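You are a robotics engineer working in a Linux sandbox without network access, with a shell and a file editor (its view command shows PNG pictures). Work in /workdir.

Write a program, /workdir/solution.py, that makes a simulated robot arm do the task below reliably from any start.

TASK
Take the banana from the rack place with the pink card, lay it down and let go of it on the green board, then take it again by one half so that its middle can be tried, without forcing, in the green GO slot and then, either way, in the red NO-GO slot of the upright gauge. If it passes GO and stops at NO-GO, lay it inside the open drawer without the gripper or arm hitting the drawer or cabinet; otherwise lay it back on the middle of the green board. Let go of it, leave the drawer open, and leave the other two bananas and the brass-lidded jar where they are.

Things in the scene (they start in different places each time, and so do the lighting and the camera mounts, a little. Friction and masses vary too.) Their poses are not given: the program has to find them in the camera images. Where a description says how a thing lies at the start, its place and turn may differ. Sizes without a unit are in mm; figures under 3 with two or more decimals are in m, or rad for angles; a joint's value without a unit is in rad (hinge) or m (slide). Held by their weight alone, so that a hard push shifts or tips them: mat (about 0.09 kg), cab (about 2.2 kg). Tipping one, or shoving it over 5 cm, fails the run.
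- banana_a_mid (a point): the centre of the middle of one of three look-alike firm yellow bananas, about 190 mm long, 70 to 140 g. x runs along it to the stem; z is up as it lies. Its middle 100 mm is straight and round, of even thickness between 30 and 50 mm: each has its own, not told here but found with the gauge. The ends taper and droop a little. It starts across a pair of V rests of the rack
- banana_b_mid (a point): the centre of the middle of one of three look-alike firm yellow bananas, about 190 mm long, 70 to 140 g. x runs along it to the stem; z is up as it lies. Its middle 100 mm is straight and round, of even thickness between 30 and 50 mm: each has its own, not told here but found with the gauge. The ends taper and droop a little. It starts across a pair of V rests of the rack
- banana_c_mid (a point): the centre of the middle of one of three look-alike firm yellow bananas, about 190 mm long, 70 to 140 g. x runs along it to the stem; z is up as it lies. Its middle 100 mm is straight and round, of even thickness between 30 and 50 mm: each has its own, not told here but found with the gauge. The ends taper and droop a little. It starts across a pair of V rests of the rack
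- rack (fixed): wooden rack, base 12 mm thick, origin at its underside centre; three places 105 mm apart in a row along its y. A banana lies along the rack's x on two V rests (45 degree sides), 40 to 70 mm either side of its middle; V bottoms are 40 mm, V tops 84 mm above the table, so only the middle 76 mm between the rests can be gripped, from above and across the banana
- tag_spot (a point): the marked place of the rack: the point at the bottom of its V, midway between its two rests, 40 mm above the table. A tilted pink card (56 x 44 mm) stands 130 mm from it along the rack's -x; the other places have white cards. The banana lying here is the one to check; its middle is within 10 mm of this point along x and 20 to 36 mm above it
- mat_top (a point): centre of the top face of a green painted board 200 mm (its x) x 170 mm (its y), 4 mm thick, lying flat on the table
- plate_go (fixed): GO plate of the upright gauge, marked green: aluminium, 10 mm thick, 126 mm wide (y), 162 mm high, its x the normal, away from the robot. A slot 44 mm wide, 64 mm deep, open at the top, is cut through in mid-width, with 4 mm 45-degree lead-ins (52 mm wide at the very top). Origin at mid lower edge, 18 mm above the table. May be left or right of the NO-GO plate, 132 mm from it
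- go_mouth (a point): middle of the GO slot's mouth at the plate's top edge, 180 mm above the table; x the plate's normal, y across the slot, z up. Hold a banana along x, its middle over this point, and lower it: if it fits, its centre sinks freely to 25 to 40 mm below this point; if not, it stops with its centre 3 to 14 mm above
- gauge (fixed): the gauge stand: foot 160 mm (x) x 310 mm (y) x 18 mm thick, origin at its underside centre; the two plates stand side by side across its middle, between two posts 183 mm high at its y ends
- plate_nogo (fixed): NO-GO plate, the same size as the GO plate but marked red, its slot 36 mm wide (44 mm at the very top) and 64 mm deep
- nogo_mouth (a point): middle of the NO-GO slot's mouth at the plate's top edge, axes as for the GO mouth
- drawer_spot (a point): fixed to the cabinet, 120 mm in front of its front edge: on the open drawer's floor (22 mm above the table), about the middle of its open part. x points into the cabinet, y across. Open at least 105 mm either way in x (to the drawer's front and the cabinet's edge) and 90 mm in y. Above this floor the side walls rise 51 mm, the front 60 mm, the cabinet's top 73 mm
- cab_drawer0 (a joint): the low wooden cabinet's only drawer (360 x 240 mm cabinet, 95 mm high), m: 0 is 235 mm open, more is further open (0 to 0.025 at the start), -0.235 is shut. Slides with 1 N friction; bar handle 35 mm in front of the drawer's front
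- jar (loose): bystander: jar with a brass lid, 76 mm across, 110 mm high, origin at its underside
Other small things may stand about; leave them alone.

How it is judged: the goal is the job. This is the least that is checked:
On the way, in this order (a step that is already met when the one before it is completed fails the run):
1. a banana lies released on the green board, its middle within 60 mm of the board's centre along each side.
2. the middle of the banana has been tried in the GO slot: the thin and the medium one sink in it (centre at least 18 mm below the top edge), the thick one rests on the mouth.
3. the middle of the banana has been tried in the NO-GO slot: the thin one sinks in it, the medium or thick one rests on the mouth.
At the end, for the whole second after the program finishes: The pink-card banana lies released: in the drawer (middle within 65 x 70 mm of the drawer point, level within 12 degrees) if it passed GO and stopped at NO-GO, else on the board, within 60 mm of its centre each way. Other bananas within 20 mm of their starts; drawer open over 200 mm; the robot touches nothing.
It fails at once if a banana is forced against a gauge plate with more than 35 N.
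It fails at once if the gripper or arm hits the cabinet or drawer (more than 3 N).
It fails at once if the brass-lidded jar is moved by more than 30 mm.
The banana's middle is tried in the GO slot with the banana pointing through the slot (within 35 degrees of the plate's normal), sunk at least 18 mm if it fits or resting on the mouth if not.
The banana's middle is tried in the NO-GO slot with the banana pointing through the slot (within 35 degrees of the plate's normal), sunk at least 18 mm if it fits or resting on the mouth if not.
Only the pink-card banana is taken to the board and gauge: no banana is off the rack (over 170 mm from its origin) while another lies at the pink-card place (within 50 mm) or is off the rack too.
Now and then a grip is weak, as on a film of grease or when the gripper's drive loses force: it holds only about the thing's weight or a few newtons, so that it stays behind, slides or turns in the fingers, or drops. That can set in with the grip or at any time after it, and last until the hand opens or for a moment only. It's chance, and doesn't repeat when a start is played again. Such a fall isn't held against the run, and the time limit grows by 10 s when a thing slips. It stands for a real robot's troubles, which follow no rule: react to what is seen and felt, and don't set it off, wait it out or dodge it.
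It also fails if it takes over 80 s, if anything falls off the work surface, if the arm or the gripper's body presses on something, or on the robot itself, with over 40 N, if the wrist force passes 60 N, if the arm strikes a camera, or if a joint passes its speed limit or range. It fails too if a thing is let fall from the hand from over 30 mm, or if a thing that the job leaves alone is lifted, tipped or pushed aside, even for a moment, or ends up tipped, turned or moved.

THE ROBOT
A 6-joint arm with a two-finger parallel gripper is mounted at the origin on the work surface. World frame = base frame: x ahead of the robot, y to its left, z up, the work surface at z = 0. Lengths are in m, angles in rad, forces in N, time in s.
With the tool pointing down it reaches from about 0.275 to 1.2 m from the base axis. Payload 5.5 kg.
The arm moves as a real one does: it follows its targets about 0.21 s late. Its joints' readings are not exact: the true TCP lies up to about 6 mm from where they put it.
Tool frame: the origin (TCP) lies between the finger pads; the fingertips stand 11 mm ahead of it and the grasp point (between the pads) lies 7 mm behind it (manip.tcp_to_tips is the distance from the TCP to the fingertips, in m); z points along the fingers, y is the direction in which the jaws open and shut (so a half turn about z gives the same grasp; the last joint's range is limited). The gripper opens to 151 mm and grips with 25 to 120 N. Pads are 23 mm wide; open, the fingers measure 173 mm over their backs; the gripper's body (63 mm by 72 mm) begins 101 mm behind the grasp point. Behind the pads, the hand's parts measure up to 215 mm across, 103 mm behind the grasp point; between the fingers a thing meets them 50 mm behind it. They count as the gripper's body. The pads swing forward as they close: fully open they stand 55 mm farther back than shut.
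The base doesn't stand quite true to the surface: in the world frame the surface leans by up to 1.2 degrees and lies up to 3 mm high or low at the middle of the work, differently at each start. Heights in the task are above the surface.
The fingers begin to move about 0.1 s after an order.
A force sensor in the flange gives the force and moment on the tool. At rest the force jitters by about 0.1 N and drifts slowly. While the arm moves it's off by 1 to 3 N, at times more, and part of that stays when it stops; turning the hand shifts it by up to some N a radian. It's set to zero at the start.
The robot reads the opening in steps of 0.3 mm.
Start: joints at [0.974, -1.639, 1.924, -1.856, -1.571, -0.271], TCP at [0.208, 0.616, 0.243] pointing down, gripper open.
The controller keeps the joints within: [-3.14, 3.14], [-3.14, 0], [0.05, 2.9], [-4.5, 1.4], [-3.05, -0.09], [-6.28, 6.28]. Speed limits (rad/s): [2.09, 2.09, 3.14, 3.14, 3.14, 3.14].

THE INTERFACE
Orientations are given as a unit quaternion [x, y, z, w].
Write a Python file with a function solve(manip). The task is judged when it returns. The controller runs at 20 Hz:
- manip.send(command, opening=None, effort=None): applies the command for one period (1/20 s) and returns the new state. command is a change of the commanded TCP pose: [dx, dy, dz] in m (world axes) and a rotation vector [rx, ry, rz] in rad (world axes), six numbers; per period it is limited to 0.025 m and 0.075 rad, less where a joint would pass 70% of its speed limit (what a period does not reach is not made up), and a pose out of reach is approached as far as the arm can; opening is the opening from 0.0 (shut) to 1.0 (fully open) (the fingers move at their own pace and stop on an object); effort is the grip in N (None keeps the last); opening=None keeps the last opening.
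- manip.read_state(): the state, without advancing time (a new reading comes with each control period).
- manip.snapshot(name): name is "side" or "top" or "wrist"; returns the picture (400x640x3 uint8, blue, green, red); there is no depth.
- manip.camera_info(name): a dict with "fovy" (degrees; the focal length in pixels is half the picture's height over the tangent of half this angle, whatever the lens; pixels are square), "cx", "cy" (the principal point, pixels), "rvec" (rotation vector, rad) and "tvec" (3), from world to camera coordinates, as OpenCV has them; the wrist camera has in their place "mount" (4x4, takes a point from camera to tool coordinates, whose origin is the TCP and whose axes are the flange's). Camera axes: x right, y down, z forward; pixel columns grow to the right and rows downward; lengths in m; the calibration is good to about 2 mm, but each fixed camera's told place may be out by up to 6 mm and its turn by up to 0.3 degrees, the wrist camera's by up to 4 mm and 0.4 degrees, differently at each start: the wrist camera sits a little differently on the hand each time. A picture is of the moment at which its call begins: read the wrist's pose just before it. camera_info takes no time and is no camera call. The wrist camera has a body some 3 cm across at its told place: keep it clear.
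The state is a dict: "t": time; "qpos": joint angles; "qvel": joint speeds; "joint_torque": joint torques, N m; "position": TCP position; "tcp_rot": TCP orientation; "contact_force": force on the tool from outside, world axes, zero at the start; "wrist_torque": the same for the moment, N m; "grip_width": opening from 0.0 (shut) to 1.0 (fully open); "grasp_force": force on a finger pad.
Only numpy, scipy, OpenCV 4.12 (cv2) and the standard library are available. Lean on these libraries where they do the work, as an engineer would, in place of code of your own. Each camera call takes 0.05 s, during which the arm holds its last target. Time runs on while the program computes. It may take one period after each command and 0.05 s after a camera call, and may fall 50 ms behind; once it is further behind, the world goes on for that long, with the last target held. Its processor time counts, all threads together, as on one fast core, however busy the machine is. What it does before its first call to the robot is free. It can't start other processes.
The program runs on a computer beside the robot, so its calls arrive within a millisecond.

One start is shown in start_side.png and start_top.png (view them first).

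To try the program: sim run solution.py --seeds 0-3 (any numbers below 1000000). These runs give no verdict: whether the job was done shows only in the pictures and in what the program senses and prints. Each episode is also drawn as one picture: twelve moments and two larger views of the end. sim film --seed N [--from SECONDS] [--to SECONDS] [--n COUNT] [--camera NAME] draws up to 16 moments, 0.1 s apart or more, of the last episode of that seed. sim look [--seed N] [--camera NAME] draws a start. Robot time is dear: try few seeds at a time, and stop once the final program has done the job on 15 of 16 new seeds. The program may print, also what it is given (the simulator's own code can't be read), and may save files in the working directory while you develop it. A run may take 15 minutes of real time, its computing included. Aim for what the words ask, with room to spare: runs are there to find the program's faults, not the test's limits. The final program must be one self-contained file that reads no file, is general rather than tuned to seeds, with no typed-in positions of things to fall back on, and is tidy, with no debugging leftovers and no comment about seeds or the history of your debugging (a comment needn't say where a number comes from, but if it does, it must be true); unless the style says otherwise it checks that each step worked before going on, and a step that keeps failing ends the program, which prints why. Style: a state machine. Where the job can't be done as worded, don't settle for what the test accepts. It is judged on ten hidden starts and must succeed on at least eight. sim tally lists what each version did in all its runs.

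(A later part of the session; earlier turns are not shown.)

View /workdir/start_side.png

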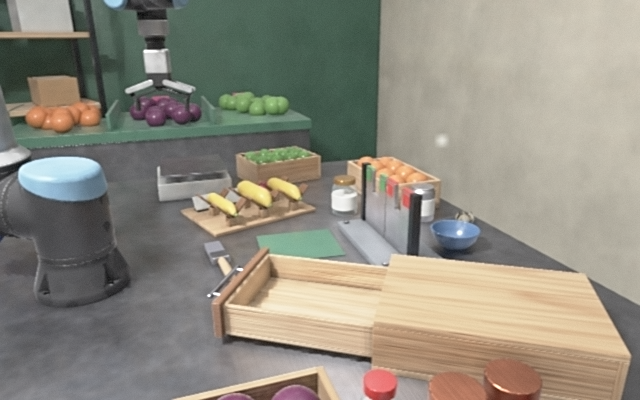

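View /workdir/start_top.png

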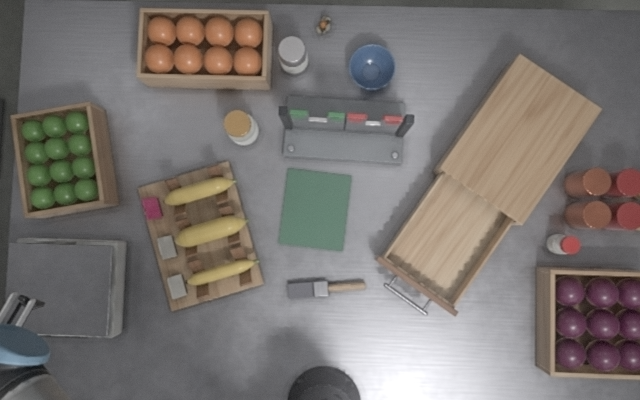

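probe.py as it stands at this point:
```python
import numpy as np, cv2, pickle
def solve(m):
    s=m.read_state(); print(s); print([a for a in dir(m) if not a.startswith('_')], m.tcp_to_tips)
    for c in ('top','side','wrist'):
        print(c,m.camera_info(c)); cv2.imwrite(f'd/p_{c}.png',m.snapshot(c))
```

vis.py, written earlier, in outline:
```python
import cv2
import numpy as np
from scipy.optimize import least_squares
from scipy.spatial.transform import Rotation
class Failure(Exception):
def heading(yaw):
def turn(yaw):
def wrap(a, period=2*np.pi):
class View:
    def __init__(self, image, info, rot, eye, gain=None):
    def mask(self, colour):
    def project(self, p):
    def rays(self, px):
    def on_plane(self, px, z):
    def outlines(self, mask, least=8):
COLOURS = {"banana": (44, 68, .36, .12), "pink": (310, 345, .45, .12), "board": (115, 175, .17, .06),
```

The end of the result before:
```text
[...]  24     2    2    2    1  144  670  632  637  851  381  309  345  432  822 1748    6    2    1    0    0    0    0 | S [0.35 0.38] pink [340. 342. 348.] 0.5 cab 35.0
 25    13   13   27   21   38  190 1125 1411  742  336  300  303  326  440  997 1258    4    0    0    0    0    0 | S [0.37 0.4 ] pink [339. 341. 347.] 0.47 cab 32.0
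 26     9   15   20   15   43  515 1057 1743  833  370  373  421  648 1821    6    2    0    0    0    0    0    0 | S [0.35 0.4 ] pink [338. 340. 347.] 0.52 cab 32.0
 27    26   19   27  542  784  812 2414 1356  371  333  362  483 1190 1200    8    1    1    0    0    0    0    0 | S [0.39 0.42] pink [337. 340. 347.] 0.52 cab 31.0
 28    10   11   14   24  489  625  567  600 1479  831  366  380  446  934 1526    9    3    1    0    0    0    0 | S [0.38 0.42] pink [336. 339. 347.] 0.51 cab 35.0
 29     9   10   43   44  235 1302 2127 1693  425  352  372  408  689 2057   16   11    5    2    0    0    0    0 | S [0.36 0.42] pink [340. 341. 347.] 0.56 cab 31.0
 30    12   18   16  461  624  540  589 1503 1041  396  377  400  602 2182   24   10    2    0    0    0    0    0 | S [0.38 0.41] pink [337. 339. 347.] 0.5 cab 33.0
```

```bash
cd /workdir; cat > probe.py <<'E'
import numpy as np, cv2, pickle
from scipy.spatial.transform import Rotation as R
def down(y): return R.from_euler('z',y)*R.from_euler('x',np.pi)
def solve(m):
    s=m.read_state(); C={'p':s['position'].copy(),'r':R.from_quat(s['tcp_rot'])}; L=[]; S={}
    def step(p,r,**k):
        s=m.send(np.r_[p-C['p'],(r*C['r'].inv()).as_rotvec()],**k); C['p']=p;C['r']=r
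        L.append((dict(s),p.copy())); return s
    def go(p,yaw,v=.3,hold=10):
        p=np.array(p);p0=C['p'];r0=C['r'];rv=(down(np.radians(yaw))*r0.inv()).as_rotvec()
        n=int(max(np.linalg.norm(p-p0)/v,np.linalg.norm(rv)/.9)*1.5*20)+4
        for i in range(1,n+1):
            u=i/n;u=u*u*(3-2*u); step(p0+(p-p0)*u,R.from_rotvec(rv*u)*r0)
        for i in range(hold): s=step(C['p'],C['r'])
        print(round(s['t'],2),'err',((s['position']-p)*1000).round(2),'F',s['contact_force'].round(2),s['wrist_torque'].round(3))
    def grip(w,n=25,e=None):
        o=[]
        for i in range(n): s=step(C['p'],C['r'],opening=w/.151,effort=e); o.append((round(s['grip_width']*151,1),round(s['grasp_force'],1)))
        print(o)
    def snap(n,c='wrist'):
        s=m.read_state(); im=m.snapshot(c); S[n]=(im,m.camera_info(c),dict(s)); cv2.imwrite(f'd/{n}.png',im)
    snap('top','top')
    go([.43,.29,.2],-45); snap('a')
    grip(.075); snap('b')
    go([.48,-.04,.16],-5); snap('c')
    go([.665,.16,.26],5); snap('d')
    grip(.04); snap('e')
    go([.665,.025,.23],5); snap('f')
    go([.53,-.23,.25],-27); snap('g')
    grip(.0); snap('h'); snap('side','side')
    go([.47,-.01,.04],-5)
    go([.47,-.01,.03],-5)
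    F0=m.read_state()['contact_force'].copy()
    for i in range(80):
        s=step(C['p']-[0,0,.0005],C['r']); f=s['contact_force']-F0
        if f[2]>1: print(round(C['p'][2]*1e3,2),round(s['position'][2]*1e3,2),f.round(1))
        if f[2]>4: break
    for i in range(8):
        s=step(C['p']+[0,0,.0015*(i==0)],C['r']); print(round(C['p'][2]*1e3,2),round(s['position'][2]*1e3,2),(s['contact_force']-F0).round(1))
    snap('i')
    pickle.dump((S,L),open('d/probe.pk','wb'))
E
sim run probe.py --seeds 0; python3 -c "
import cv2,numpy as np
I=[cv2.imread(f'd/{i}.png') for i in ['a','b','c','d','e','f','g','h','i']]
cv2.imwrite('m.png',np.vstack([np.hstack(I[i:i+3]) for i in (0,3,6)]))"
```

View /workdir/m.png

```text
seed 0: ran (22.3 s)
  peaks (forces smoothed over 0.04 s; joint_speed as a share of its limit): {'wrist_N': 20.16, 'joint_speed': 0.36}
  printed:
    4.1 err [-0.03  0.08  0.02] F [  3.46 -10.13  -0.14] [-0.368 -0.123 -0.093]
    [(150.9, 0.0), (150.9, 0.0), (146.7, 0.0), (140.9, 0.0), (134.6, 0.0), (127.0, 0.0), (118.8, 0.0), (109.8, 0.0), (100.1, 0.0), (89.8, 0.0), (80.7, 0.0), (75.3, 0.0), (75.0, 0.0), (75.0, 0.0), (75.0, 0.0), (75.0, 0.0), (75.0, 0.0), (75.0, 0.0), (75.0, 0.0), (75.0, 0.0), (75.0, 0.0), (75.0, 0.0), (75.0, 0.0), (75.0, 0.0), (75.0, 0.0)]
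    7.8 err [-0.02  0.21  0.04] F [ 5.89 -5.07 -0.44] [-0.233 -0.191 -0.072]
    10.0 err [-0.11 -0.13 -0.05] F [ 4.97 -5.61  0.14] [-0.215 -0.177 -0.062]
    [(75.0, 0.0), (75.0, 0.0), (68.6, 0.0), (60.8, 0.0), (52.6, 0.0), (44.8, 0.0), (40.2, 0.0), (39.9, 0.0), (39.9, 0.0), (39.9, 0.0), (39.9, 0.0), (39.9, 0.0), (39.9, 0.0), (39.9, 0.0), (39.9, 0.0), (39.9, 0.0), (39.9, 0.0), (39.9, 0.0), (39.9, 0.0), (39.9, 0.0), (39.9, 0.0), (39.9, 0.0), (39.9, 0.0), (39.9, 0.0), (39.9, 0.0)]
    12.7 err [0.   0.29 0.05] F [ 5.48 -4.44 -0.25] [-0.193 -0.183 -0.066]
    14.85 err [ 0.08  0.2  -0.01] F [ 4.98 -8.48 -0.46] [-0.34  -0.158 -0.097]
    [(39.9, 0.0), (39.9, 0.0), (33.6, 0.0), (25.7, 0.0), (17.5, 0.0), (9.7, 0.0), (1.8, 0.0), (0.0, 0.0), (0.0, 0.0), (0.0, 0.0), (0.0, 0.0), (0.0, 0.0), (0.0, 0.0), (0.0, 0.0), (0.0, 0.0), (-0.0, 0.0), (0.0, 0.0), (0.0, 0.0), (0.0, 0.0), (0.0, 0.0), (0.0, 0.0), (0.0, 0.0), (0.0, 0.0), (0.0, 0.0), (0.0, 0.0)]
    18.5 err [ 0.01 -0.06  0.12] F [ 5.23 -6.89  0.14] [-0.266 -0.184 -0.067]
    19.25 err [0.01 0.   0.13] F [ 5.6  -5.98  0.06] [-0.25  -0.195 -0.076]
    17.0 19.12 [-3.1  1.1 14. ]
    18.5 19.05 [-4.4  2.1 21.4]
    18.5 19.03 [-4.   2.  19.8]
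    18.5 19.09 [-3.2  1.8 16.8]
    18.5 19.11 [-1.2  1.  13. ]
    18.5 19.13 [ 0.2  0.5 10.1]
    18.5 19.12 [1.  0.1 8.4]
    18.5 19.14 [1.8 0.  7. ]
    18.5 19.15 [1.8 0.  6.6]
seed 0 drawn, picture: /workdir/pics/film_2_0.png
1 run
```

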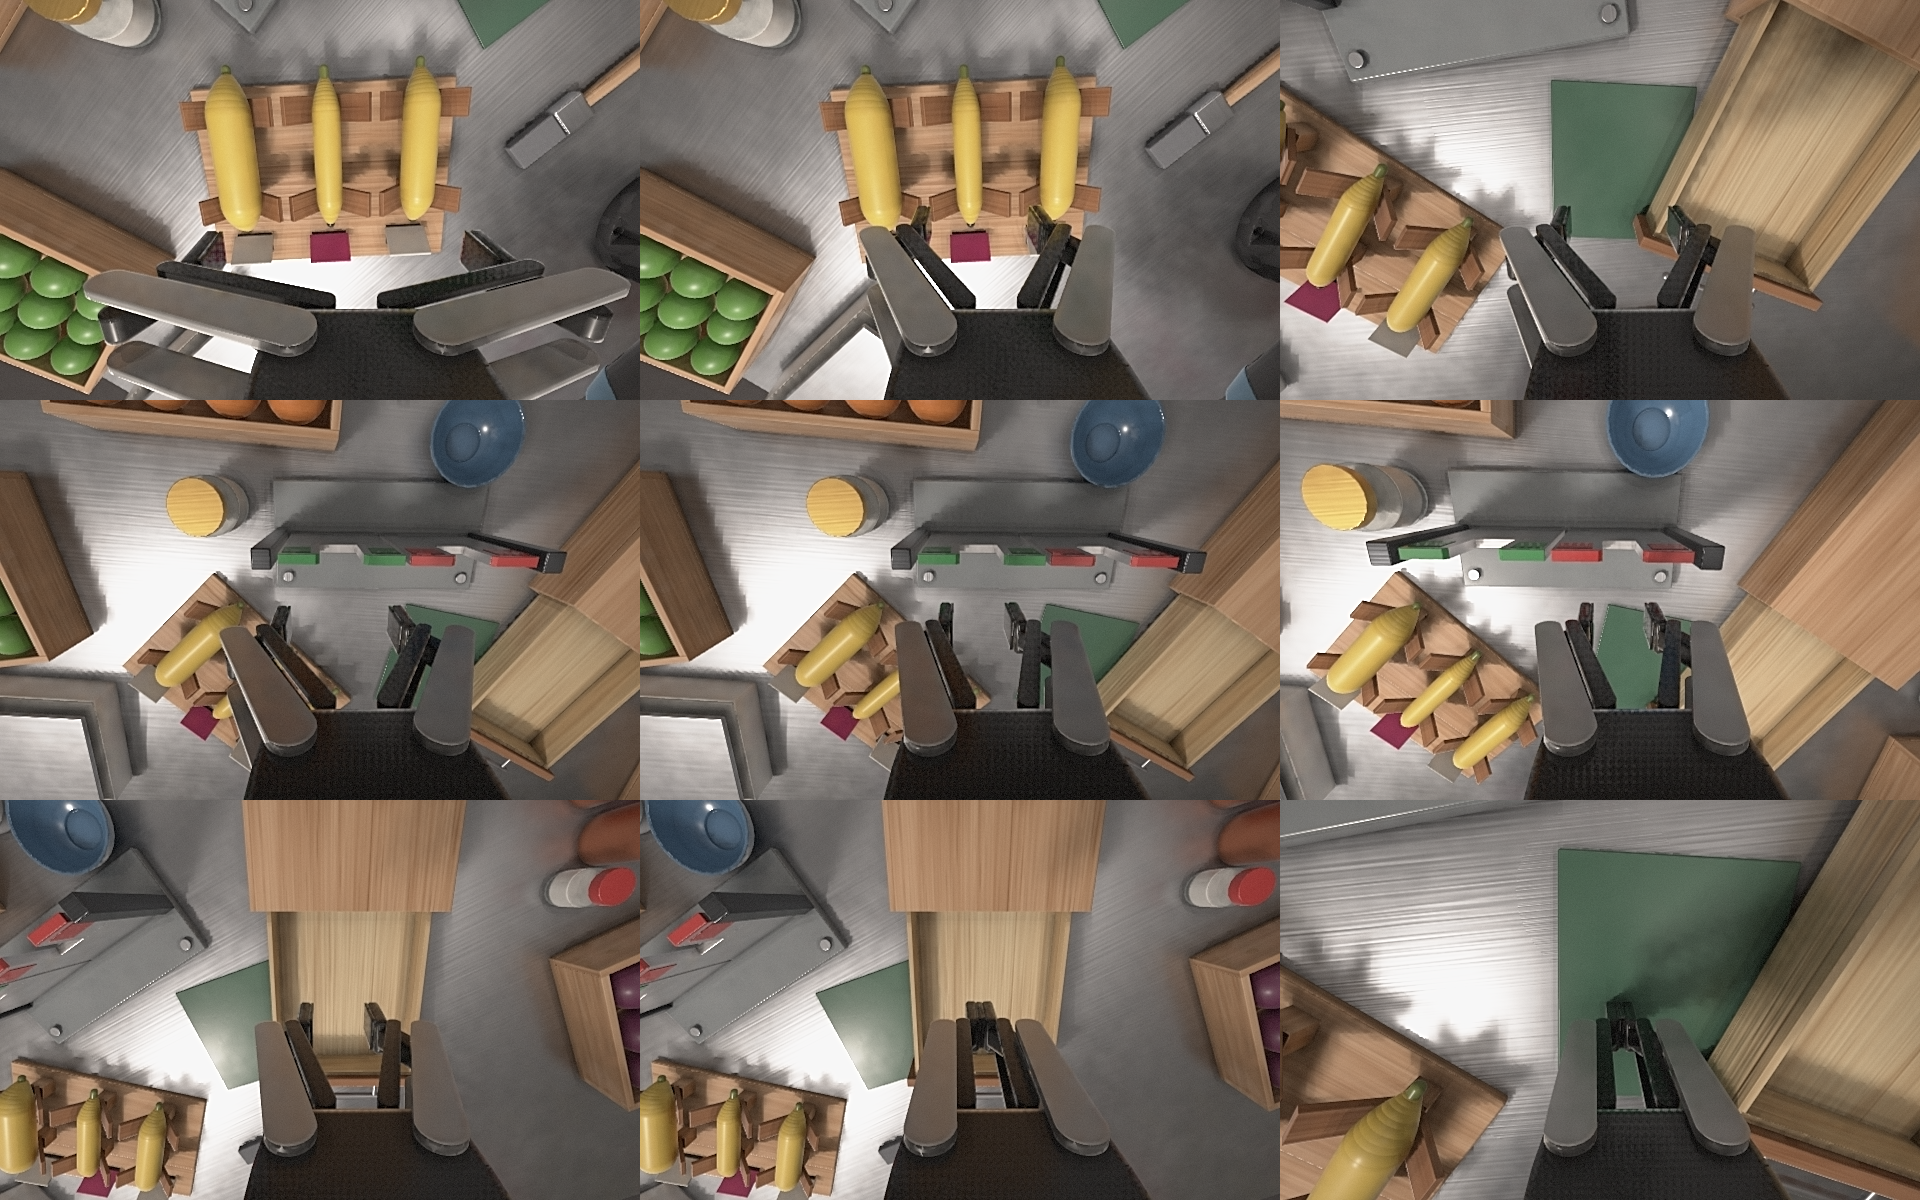

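```bash
cd /workdir; python3 -c "
import pickle,numpy as np,cv2
S,L=pickle.load(open('d/probe.pk','rb'))
np.set_printoptions(suppress=True,linewidth=200)
for s,p in L[-75:]: print(round(s['t'],2),(p[2]*1e3).round(2),(s['position'][2]*1e3).round(2),s['contact_force'].round(2),s['wrist_torque'].round(3))
cv2.imwrite('m.png',np.hstack([cv2.resize(S['side'][0][0:300,200:560],None,fx=3,fy=3,interpolation=cv2.INTER_CUBIC),cv2.resize(S['f'][0][100:250,80:360],None,fx=3,fy=6,interpolation=cv2.INTER_CUBIC)]))
"
```

View /workdir/m.png

View /workdir/pics/film_2_0.png

```text
17.25 122.65 157.04 [ 4.87 -7.86  0.34] [-0.32  -0.178 -0.081]
17.3 113.92 148.21 [ 3.92 -6.96  0.05] [-0.285 -0.172 -0.077]
17.35 105.39 139.4 [ 5.21 -7.51 -0.44] [-0.277 -0.183 -0.083]
17.4 97.13 130.57 [ 4.24 -7.1  -0.53] [-0.284 -0.162 -0.08 ]
17.45 89.19 121.9 [ 4.43 -7.52 -1.28] [-0.295 -0.156 -0.077]
17.5 81.63 113.35 [ 5.16 -6.46 -0.5 ] [-0.258 -0.161 -0.088]
17.55 74.52 105.01 [ 5.24 -5.75 -1.55] [-0.247 -0.17  -0.073]
17.6 67.9 96.94 [ 5.08 -5.9  -1.76] [-0.222 -0.154 -0.071]
17.65 61.84 89.24 [ 5.29 -5.81 -1.12] [-0.237 -0.153 -0.072]
17.7 56.4 81.84 [ 4.03 -6.05 -0.37] [-0.194 -0.168 -0.075]
17.75 51.63 74.91 [ 4.82 -6.   -0.55] [-0.183 -0.156 -0.062]
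17.8 47.6 68.56 [ 5.43 -6.16  0.28] [-0.18  -0.153 -0.074]
17.85 44.36 62.8 [ 5.63 -5.09 -1.12] [-0.176 -0.16  -0.071]
17.9 41.98 57.59 [ 5.35 -4.98 -0.95] [-0.168 -0.154 -0.067]
17.95 40.5 53.13 [ 4.99 -4.55  0.42] [-0.154 -0.166 -0.077]
18.0 40.0 49.4 [ 4.6  -4.83 -0.55] [-0.129 -0.154 -0.062]
18.05 40.0 46.45 [ 5.02 -5.39 -0.3 ] [-0.136 -0.151 -0.073]
18.1 40.0 44.25 [ 4.6  -5.97 -0.47] [-0.162 -0.148 -0.067]
18.15 40.0 42.72 [ 5.02 -5.79 -0.72] [-0.175 -0.164 -0.077]
18.2 40.0 41.77 [ 4.69 -6.46 -0.99] [-0.221 -0.151 -0.067]
18.25 40.0 41.12 [ 4.42 -6.5  -0.47] [-0.227 -0.16  -0.06 ]
18.3 40.0 40.72 [ 5.76 -6.52 -0.13] [-0.245 -0.178 -0.071]
18.35 40.0 40.51 [ 5.31 -6.71 -0.33] [-0.268 -0.174 -0.08 ]
18.4 40.0 40.29 [ 5.41 -6.64 -0.18] [-0.259 -0.181 -0.067]
18.45 40.0 40.22 [ 5.06 -6.79  0.01] [-0.258 -0.168 -0.062]
18.5 40.0 40.12 [ 5.23 -6.89  0.14] [-0.266 -0.184 -0.067]
18.55 38.96 40.11 [ 5.37 -6.55  0.31] [-0.262 -0.178 -0.071]
18.6 36.48 39.95 [ 5.03 -6.58  0.53] [-0.267 -0.177 -0.066]
18.65 33.52 39.42 [ 5.1  -6.1   0.15] [-0.256 -0.171 -0.066]
18.7 31.04 38.35 [ 5.41 -6.47  0.18] [-0.267 -0.172 -0.063]
18.75 30.0 36.76 [ 5.   -6.32  0.11] [-0.261 -0.175 -0.063]
18.8 30.0 35.0 [ 5.1  -5.53 -0.13] [-0.243 -0.18  -0.06 ]
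18.85 30.0 33.46 [ 5.25 -6.05 -0.38] [-0.254 -0.18  -0.067]
18.9 30.0 32.29 [ 5.83 -6.35 -0.41] [-0.259 -0.197 -0.076]
18.95 30.0 31.49 [ 5.79 -6.27 -0.46] [-0.252 -0.193 -0.077]
19.0 30.0 30.93 [ 5.35 -6.87 -0.21] [-0.26  -0.193 -0.062]
19.05 30.0 30.63 [ 5.9  -6.61 -0.09] [-0.266 -0.196 -0.074]
19.1 30.0 30.39 [ 5.82 -6.36  0.  ] [-0.255 -0.191 -0.077]
19.15 30.0 30.25 [ 5.86 -6.32 -0.01] [-0.258 -0.192 -0.072]
19.2 30.0 30.16 [ 5.66 -6.27  0.02] [-0.255 -0.186 -0.07 ]
19.25 30.0 30.13 [ 5.6  -5.98  0.06] [-0.25  -0.195 -0.076]
19.3 29.5 30.05 [ 5.38 -6.08 -0.01] [-0.25  -0.188 -0.066]
19.35 29.0 30.02 [ 5.42 -6.15 -0.13] [-0.245 -0.179 -0.065]
19.4 28.5 29.83 [ 5.26 -6.45 -0.27] [-0.26  -0.186 -0.08 ]
19.45 28.0 29.54 [ 5.32 -5.98  0.08] [-0.251 -0.188 -0.066]
19.5 27.5 29.2 [ 5.49 -5.92  0.04] [-0.246 -0.188 -0.075]
19.55 27.0 28.8 [ 5.66 -5.84 -0.1 ] [-0.229 -0.2   -0.067]
19.6 26.5 28.35 [ 5.96 -5.5   0.1 ] [-0.226 -0.198 -0.062]
19.65 26.0 27.88 [ 5.61 -5.43  0.51] [-0.223 -0.198 -0.068]
19.7 25.5 27.46 [ 5.55 -5.84  0.17] [-0.234 -0.18  -0.07 ]
19.75 25.0 26.94 [ 5.23 -5.8   0.4 ] [-0.229 -0.187 -0.071]
19.8 24.5 26.49 [ 5.36 -5.49  0.44] [-0.232 -0.19  -0.063]
19.85 24.0 25.95 [ 5.1  -6.06  0.03] [-0.243 -0.181 -0.061]
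19.9 23.5 25.46 [ 4.94 -5.91  0.21] [-0.231 -0.189 -0.072]
19.95 23.0 24.98 [ 5.02 -6.11  0.42] [-0.241 -0.169 -0.064]
20.0 22.5 24.47 [ 5.34 -5.64  0.36] [-0.226 -0.173 -0.069]
20.05 22.0 23.95 [ 5.07 -5.74  0.11] [-0.224 -0.181 -0.075]
20.1 21.5 23.49 [ 5.27 -5.74  0.38] [-0.233 -0.18  -0.067]
20.15 21.0 22.99 [ 5.52 -5.86  0.45] [-0.219 -0.186 -0.064]
20.2 20.5 22.5 [ 5.39 -5.84  0.36] [-0.233 -0.18  -0.069]
20.25 20.0 22.0 [ 5.16 -5.82 -0.04] [-0.236 -0.179 -0.071]
20.3 19.5 21.48 [ 5.19 -5.87  0.32] [-0.24  -0.174 -0.072]
20.35 19.0 20.96 [ 5.13 -6.17  0.06] [-0.257 -0.176 -0.07 ]
20.4 18.5 20.5 [ 5.15 -6.3   0.26] [-0.248 -0.179 -0.073]
20.45 18.0 19.99 [ 5.49 -6.1  -0.09] [-0.254 -0.189 -0.071]
20.5 17.5 19.46 [ 5.73 -6.21 -0.15] [-0.245 -0.19  -0.075]
20.55 17.0 19.12 [ 2.51 -4.87 14.01] [ 0.37   1.033 -0.07 ]
20.6 18.5 19.05 [ 1.24 -3.9  21.49] [ 0.696  1.641 -0.093]
20.65 18.5 19.03 [ 1.56 -3.95 19.83] [ 0.644  1.479 -0.109]
20.7 18.5 19.09 [ 2.41 -4.18 16.82] [ 0.492  1.088 -0.097]
20.75 18.5 19.11 [ 4.41 -4.96 13.02] [ 0.206  0.316 -0.102]
20.8 18.5 19.13 [ 5.8  -5.47 10.12] [ 0.    -0.24  -0.098]
20.85 18.5 19.12 [ 6.57 -5.85  8.51] [-0.135 -0.615 -0.1  ]
20.9 18.5 19.14 [ 7.39 -5.97  7.09] [-0.227 -0.869 -0.095]
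20.95 18.5 19.15 [ 7.4  -5.93  6.62] [-0.273 -0.904 -0.098]
```

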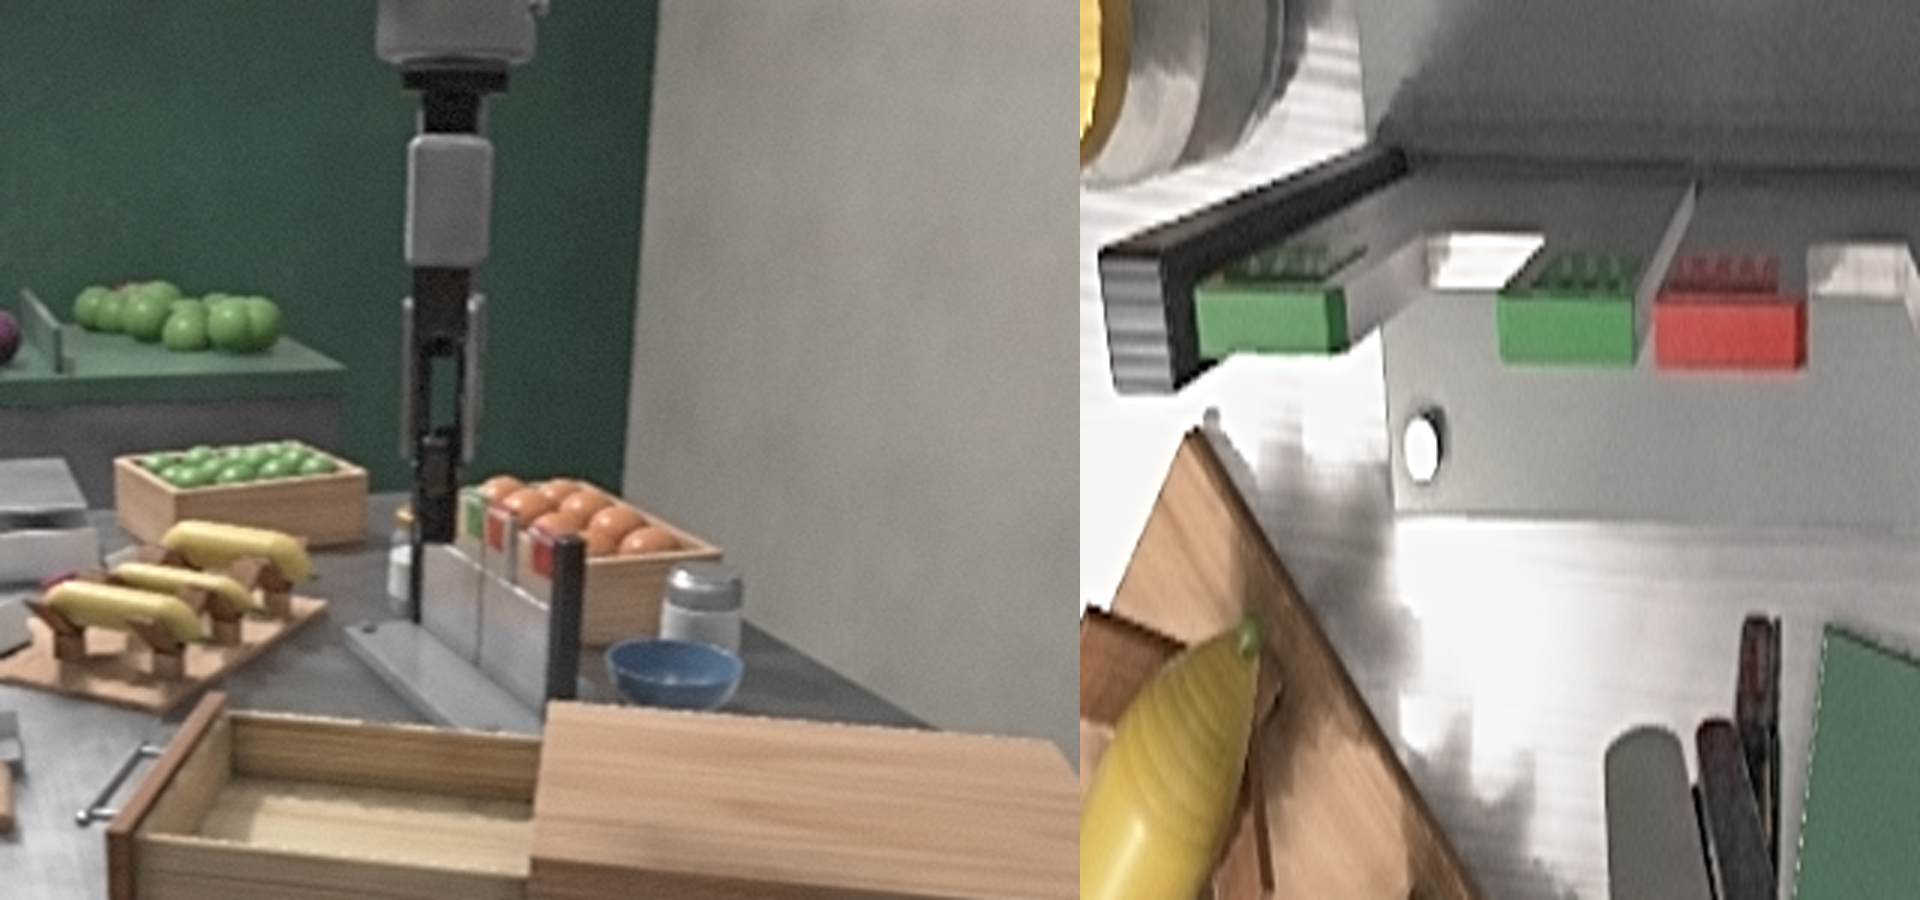

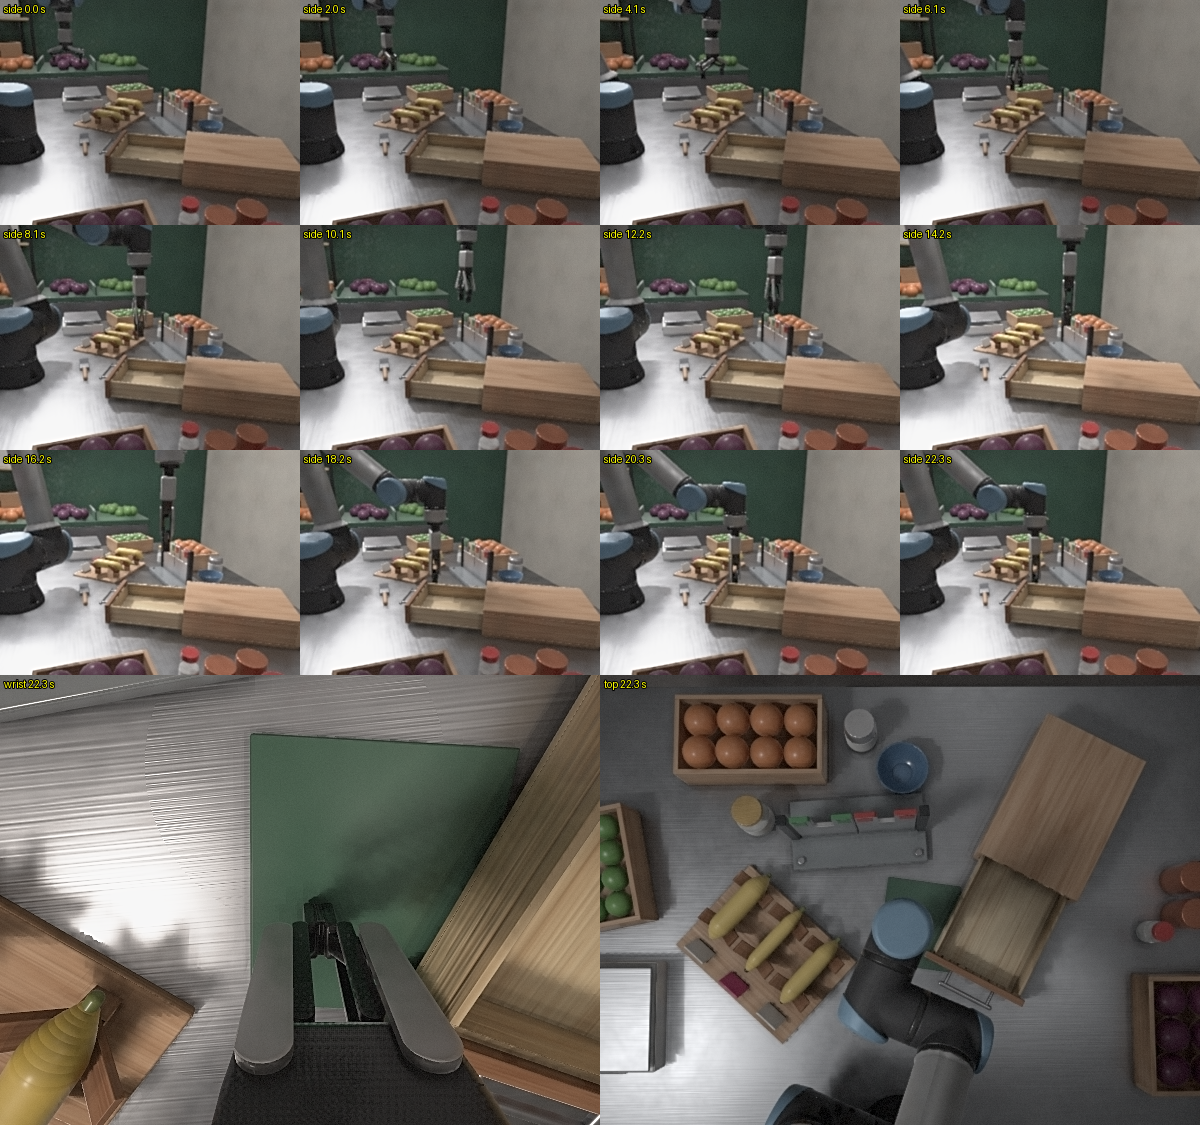

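```bash
cd /workdir; cat > t3.py <<'E'
from vis import *
import pickle
np.set_printoptions(suppress=True,linewidth=220,precision=1)
S,L=pickle.load(open('d/probe.pk','rb'))
def view(n):
    im,info,s=S[n]
    if 'mount' in info:
        R=Rotation.from_quat(s['tcp_rot']).as_matrix(); M=info['mount']
        return View(im,info,R@M[:3,:3],s['position']+R@M[:3,3])
    R=cv2.Rodrigues(info['rvec'])[0].T
    return View(im,info,R,-R@info['tvec'])
if __name__=='__main__':
    v=view('a')
    print(np.histogram(v.hue[v.sat>.3],range(16,62,2))[0])
    print(v.hue[150,305:350]);print(v.sat[150,305:350]*100);print(v.val[150,305:350]*100); print(v.hue[55:100,323])
    m=((v.hue>40)&(v.hue<95)&(v.sat>.3)).astype(np.uint8)
    for c in v.outlines(m,200):
        p=v.on_plane(c,.072)*1000; mu=p.mean(0); a=np.linalg.svd(p-mu)[2][0]; a*=np.sign(a[0])
        s=(p-mu)@a; t=(p-mu)@[-a[1],a[0]]; s-=(s.max()+s.min())/2
        if np.ptp(s)>250: continue
        print(mu,np.ptp(s),np.array([np.ptp(t[abs(s-k)<1.2]) if (abs(s-k)<1.2).any() else 0 for k in range(-95,96,5)]))
    R=[]
    for n in 'acfg':
        v=view(n)
        H=cv2.applyColorMap(np.clip((v.hue-15)/45*255,0,255).astype(np.uint8),cv2.COLORMAP_TURBO); H[v.sat<.15]=0
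        Sx=cv2.applyColorMap(np.clip(v.sat*300,0,255).astype(np.uint8),cv2.COLORMAP_TURBO)
        R.append(np.hstack([v.image,H,Sx]))
    cv2.imwrite('m.png',np.vstack(R))
    print(view('side').eye)
E
python3 t3.py
```

View /workdir/m.png

```text
[   49    42    26   706  6390 15580 11089   936   726   720  1026  1559   917  1731  4634  3452  3086   684   192    71    66    65]
[27.9 27.7 27.7 27.9 28.2 29.4 31.4 34.2 37.6 40.7 43.1 44.5 45.4 46.1 46.7 47.2 47.7 48.1 48.5 48.7 48.9 49.1 49.1 48.9 48.5 48.1 47.8 47.4 46.9 46.4 45.8 45.2 44.7 43.8 42.5 40.6 37.8 34.5 31.7 29.8 28.8 28.5 28.5
 28.3 28.2]
[36.  35.7 34.8 34.4 34.4 36.1 40.1 45.1 48.8 49.9 51.8 54.4 55.7 56.  55.8 55.1 53.9 53.  52.  50.9 50.  49.5 49.6 50.1 50.9 51.9 52.9 53.7 54.5 55.2 55.6 55.5 55.3 54.7 53.  51.2 49.9 47.  42.8 39.7 38.5 37.9 37.2
 36.2 35.1]
[57.3 57.7 59.  60.2 61.  60.6 58.9 58.5 62.2 70.  76.2 79.6 81.9 83.6 84.7 85.4 86.1 86.5 86.7 87.2 87.8 87.9 87.8 87.5 86.9 86.2 85.6 85.1 84.4 83.3 82.1 80.5 77.7 73.7 69.1 63.3 56.7 52.9 52.6 53.8 54.9 56.5 59.
 62.2 65.6]
[227.4 206.1 200.3 183.5 157.7 129.8  80.   72.5  69.3  67.5  67.6  68.   68.3  68.5  68.4  68.4  68.3  68.2  67.8  67.1  65.1  61.1  56.2  51.9  48.8  46.7  45.7  45.6  45.5  45.4  45.4  45.4  45.3  45.2  45.2  45.1
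  45.1  45.1  45.1  45.2  45.1  45.1  45.   45.   45. ]
[567.5 718.9] 240.3248704462357 [110.7 120.4 131.3 133.9 136.3 138.8 139.7 140.8 141.6 141.2 142.1 133.5  74.9  78.8 122.5 122.   84.8  92.5  88.3  83.8  82.3  82.2  87.3  83.1  82.7  83.8  85.9 111.1  97.2  95.5  89.9  84.5  81.7  78.8  81.1  85.8
  94.2  84.8  84. ]
[459.4 272. ] 182.86718881932597 [ 0.   6.3 13.8 17.5 21.2 23.6 26.  27.  27.  28.1 27.9 29.  30.1 29.9 31.  30.8 29.6 30.6 30.4 30.3 30.2 28.8 28.7 28.6 29.5 29.5 28.1 28.  27.9 26.6 24.3 23.1 20.8 17.4 14.1  9.7  7.5  5.3  0. ]
[531.2 354.1] 192.49856861424402 [11.4 22.9 31.6 36.5 41.6 43.8 47.2 47.1 48.2 48.  47.7 48.7 48.3 48.2 48.1 48.9 48.8 48.7 49.7 49.1 49.1 49.  48.6 49.3 48.3 47.9 47.8 48.3 47.2 47.  44.4 43.2 40.8 36.2 31.6 24.  15.   8.5  5.3]
[389.1 192.5] 186.2814969268062 [ 0.  12.5 21.1 26.  30.7 34.3 36.6 36.4 38.7 38.5 39.5 39.3 39.2 40.2 40.  41.  40.8 40.6 40.3 40.2 38.9 38.7 38.5 38.3 38.2 38.  38.8 38.7 37.4 37.2 35.9 32.5 31.2 25.7 21.3 15.9  8.5  6.4  0. ]
[ 0.2 -1.   0.5]
```

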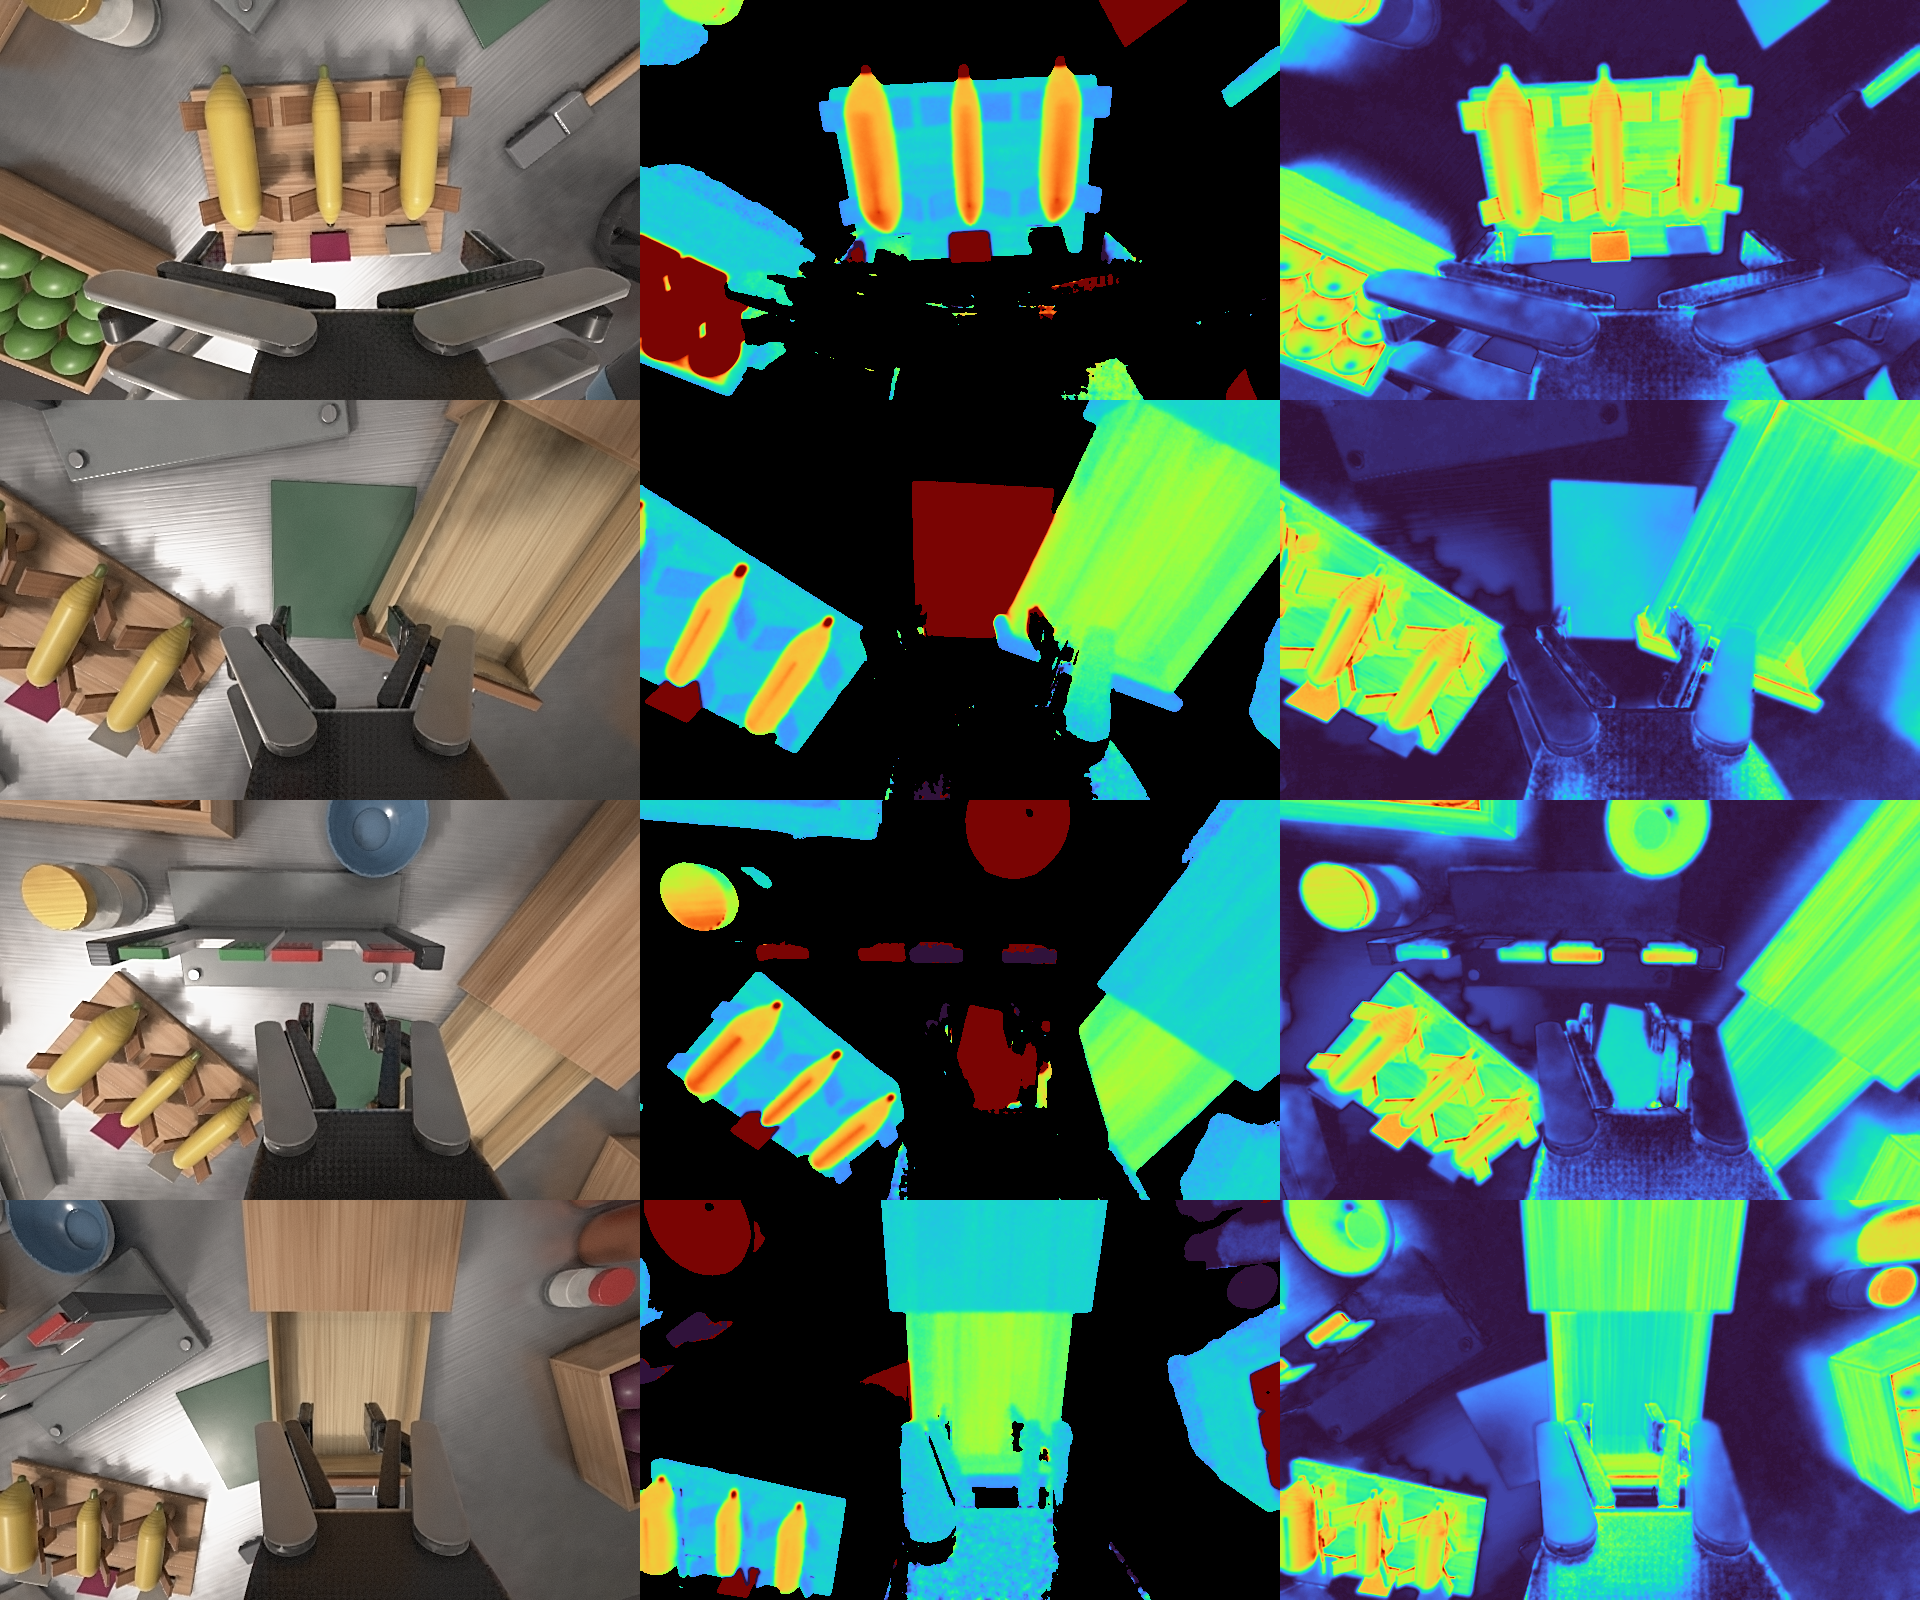

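```bash
cd /workdir; cat > t4.py <<'E'
from t3 import *
def rect(v,c,yaw,z,sx=(-.33,.4),sy=.17,res=.0007):
    xs=np.arange(sx[1],sx[0],-res); ys=np.arange(sy,-sy,-res)
    X,Y=np.meshgrid(xs,ys,indexing='ij'); P=np.stack([X,Y],-1)@turn(yaw).T+c
    px=v.project(np.dstack([P,np.full(X.shape,z)])).astype(np.float32)
    im=cv2.remap(v.image,px[...,0],px[...,1],cv2.INTER_CUBIC)
    for x in np.arange(-.3,.4,.02):
        r=int((sx[1]-x)/res); cv2.line(im,(0,r),(14,r),(0,0,255)); cv2.putText(im,f'{x*1e3:.0f}',(16,r+4),0,.35,(0,255,255))
    for y in np.arange(-.16,.17,.02):
        r=int((sy-y)/res); 
        for x in (.0,-.12,-.24): q=int((sx[1]-x)/res); cv2.line(im,(r,q-4),(r,q+4),(255,0,0))
    return im
g=view('g'); a,b=g.on_plane(np.array([[250,111],[453,111.]]),.099); c=(a+b)/2; yaw=np.arctan2(*(a-b)[::-1])-np.pi/2; print(c*1e3,np.degrees(yaw),np.linalg.norm(a-b)*1e3)
cv2.imwrite('m.png',np.hstack([rect(g,c,yaw,.077),rect(view('c'),c,yaw,.077),rect(view('c'),c,yaw,.086),rect(view('top'),c,yaw,.09)]))
E
python3 t4.py
```

View /workdir/m.png

```text
[ 585.4 -282. ] -26.964050459435907 240.8022336244049
```

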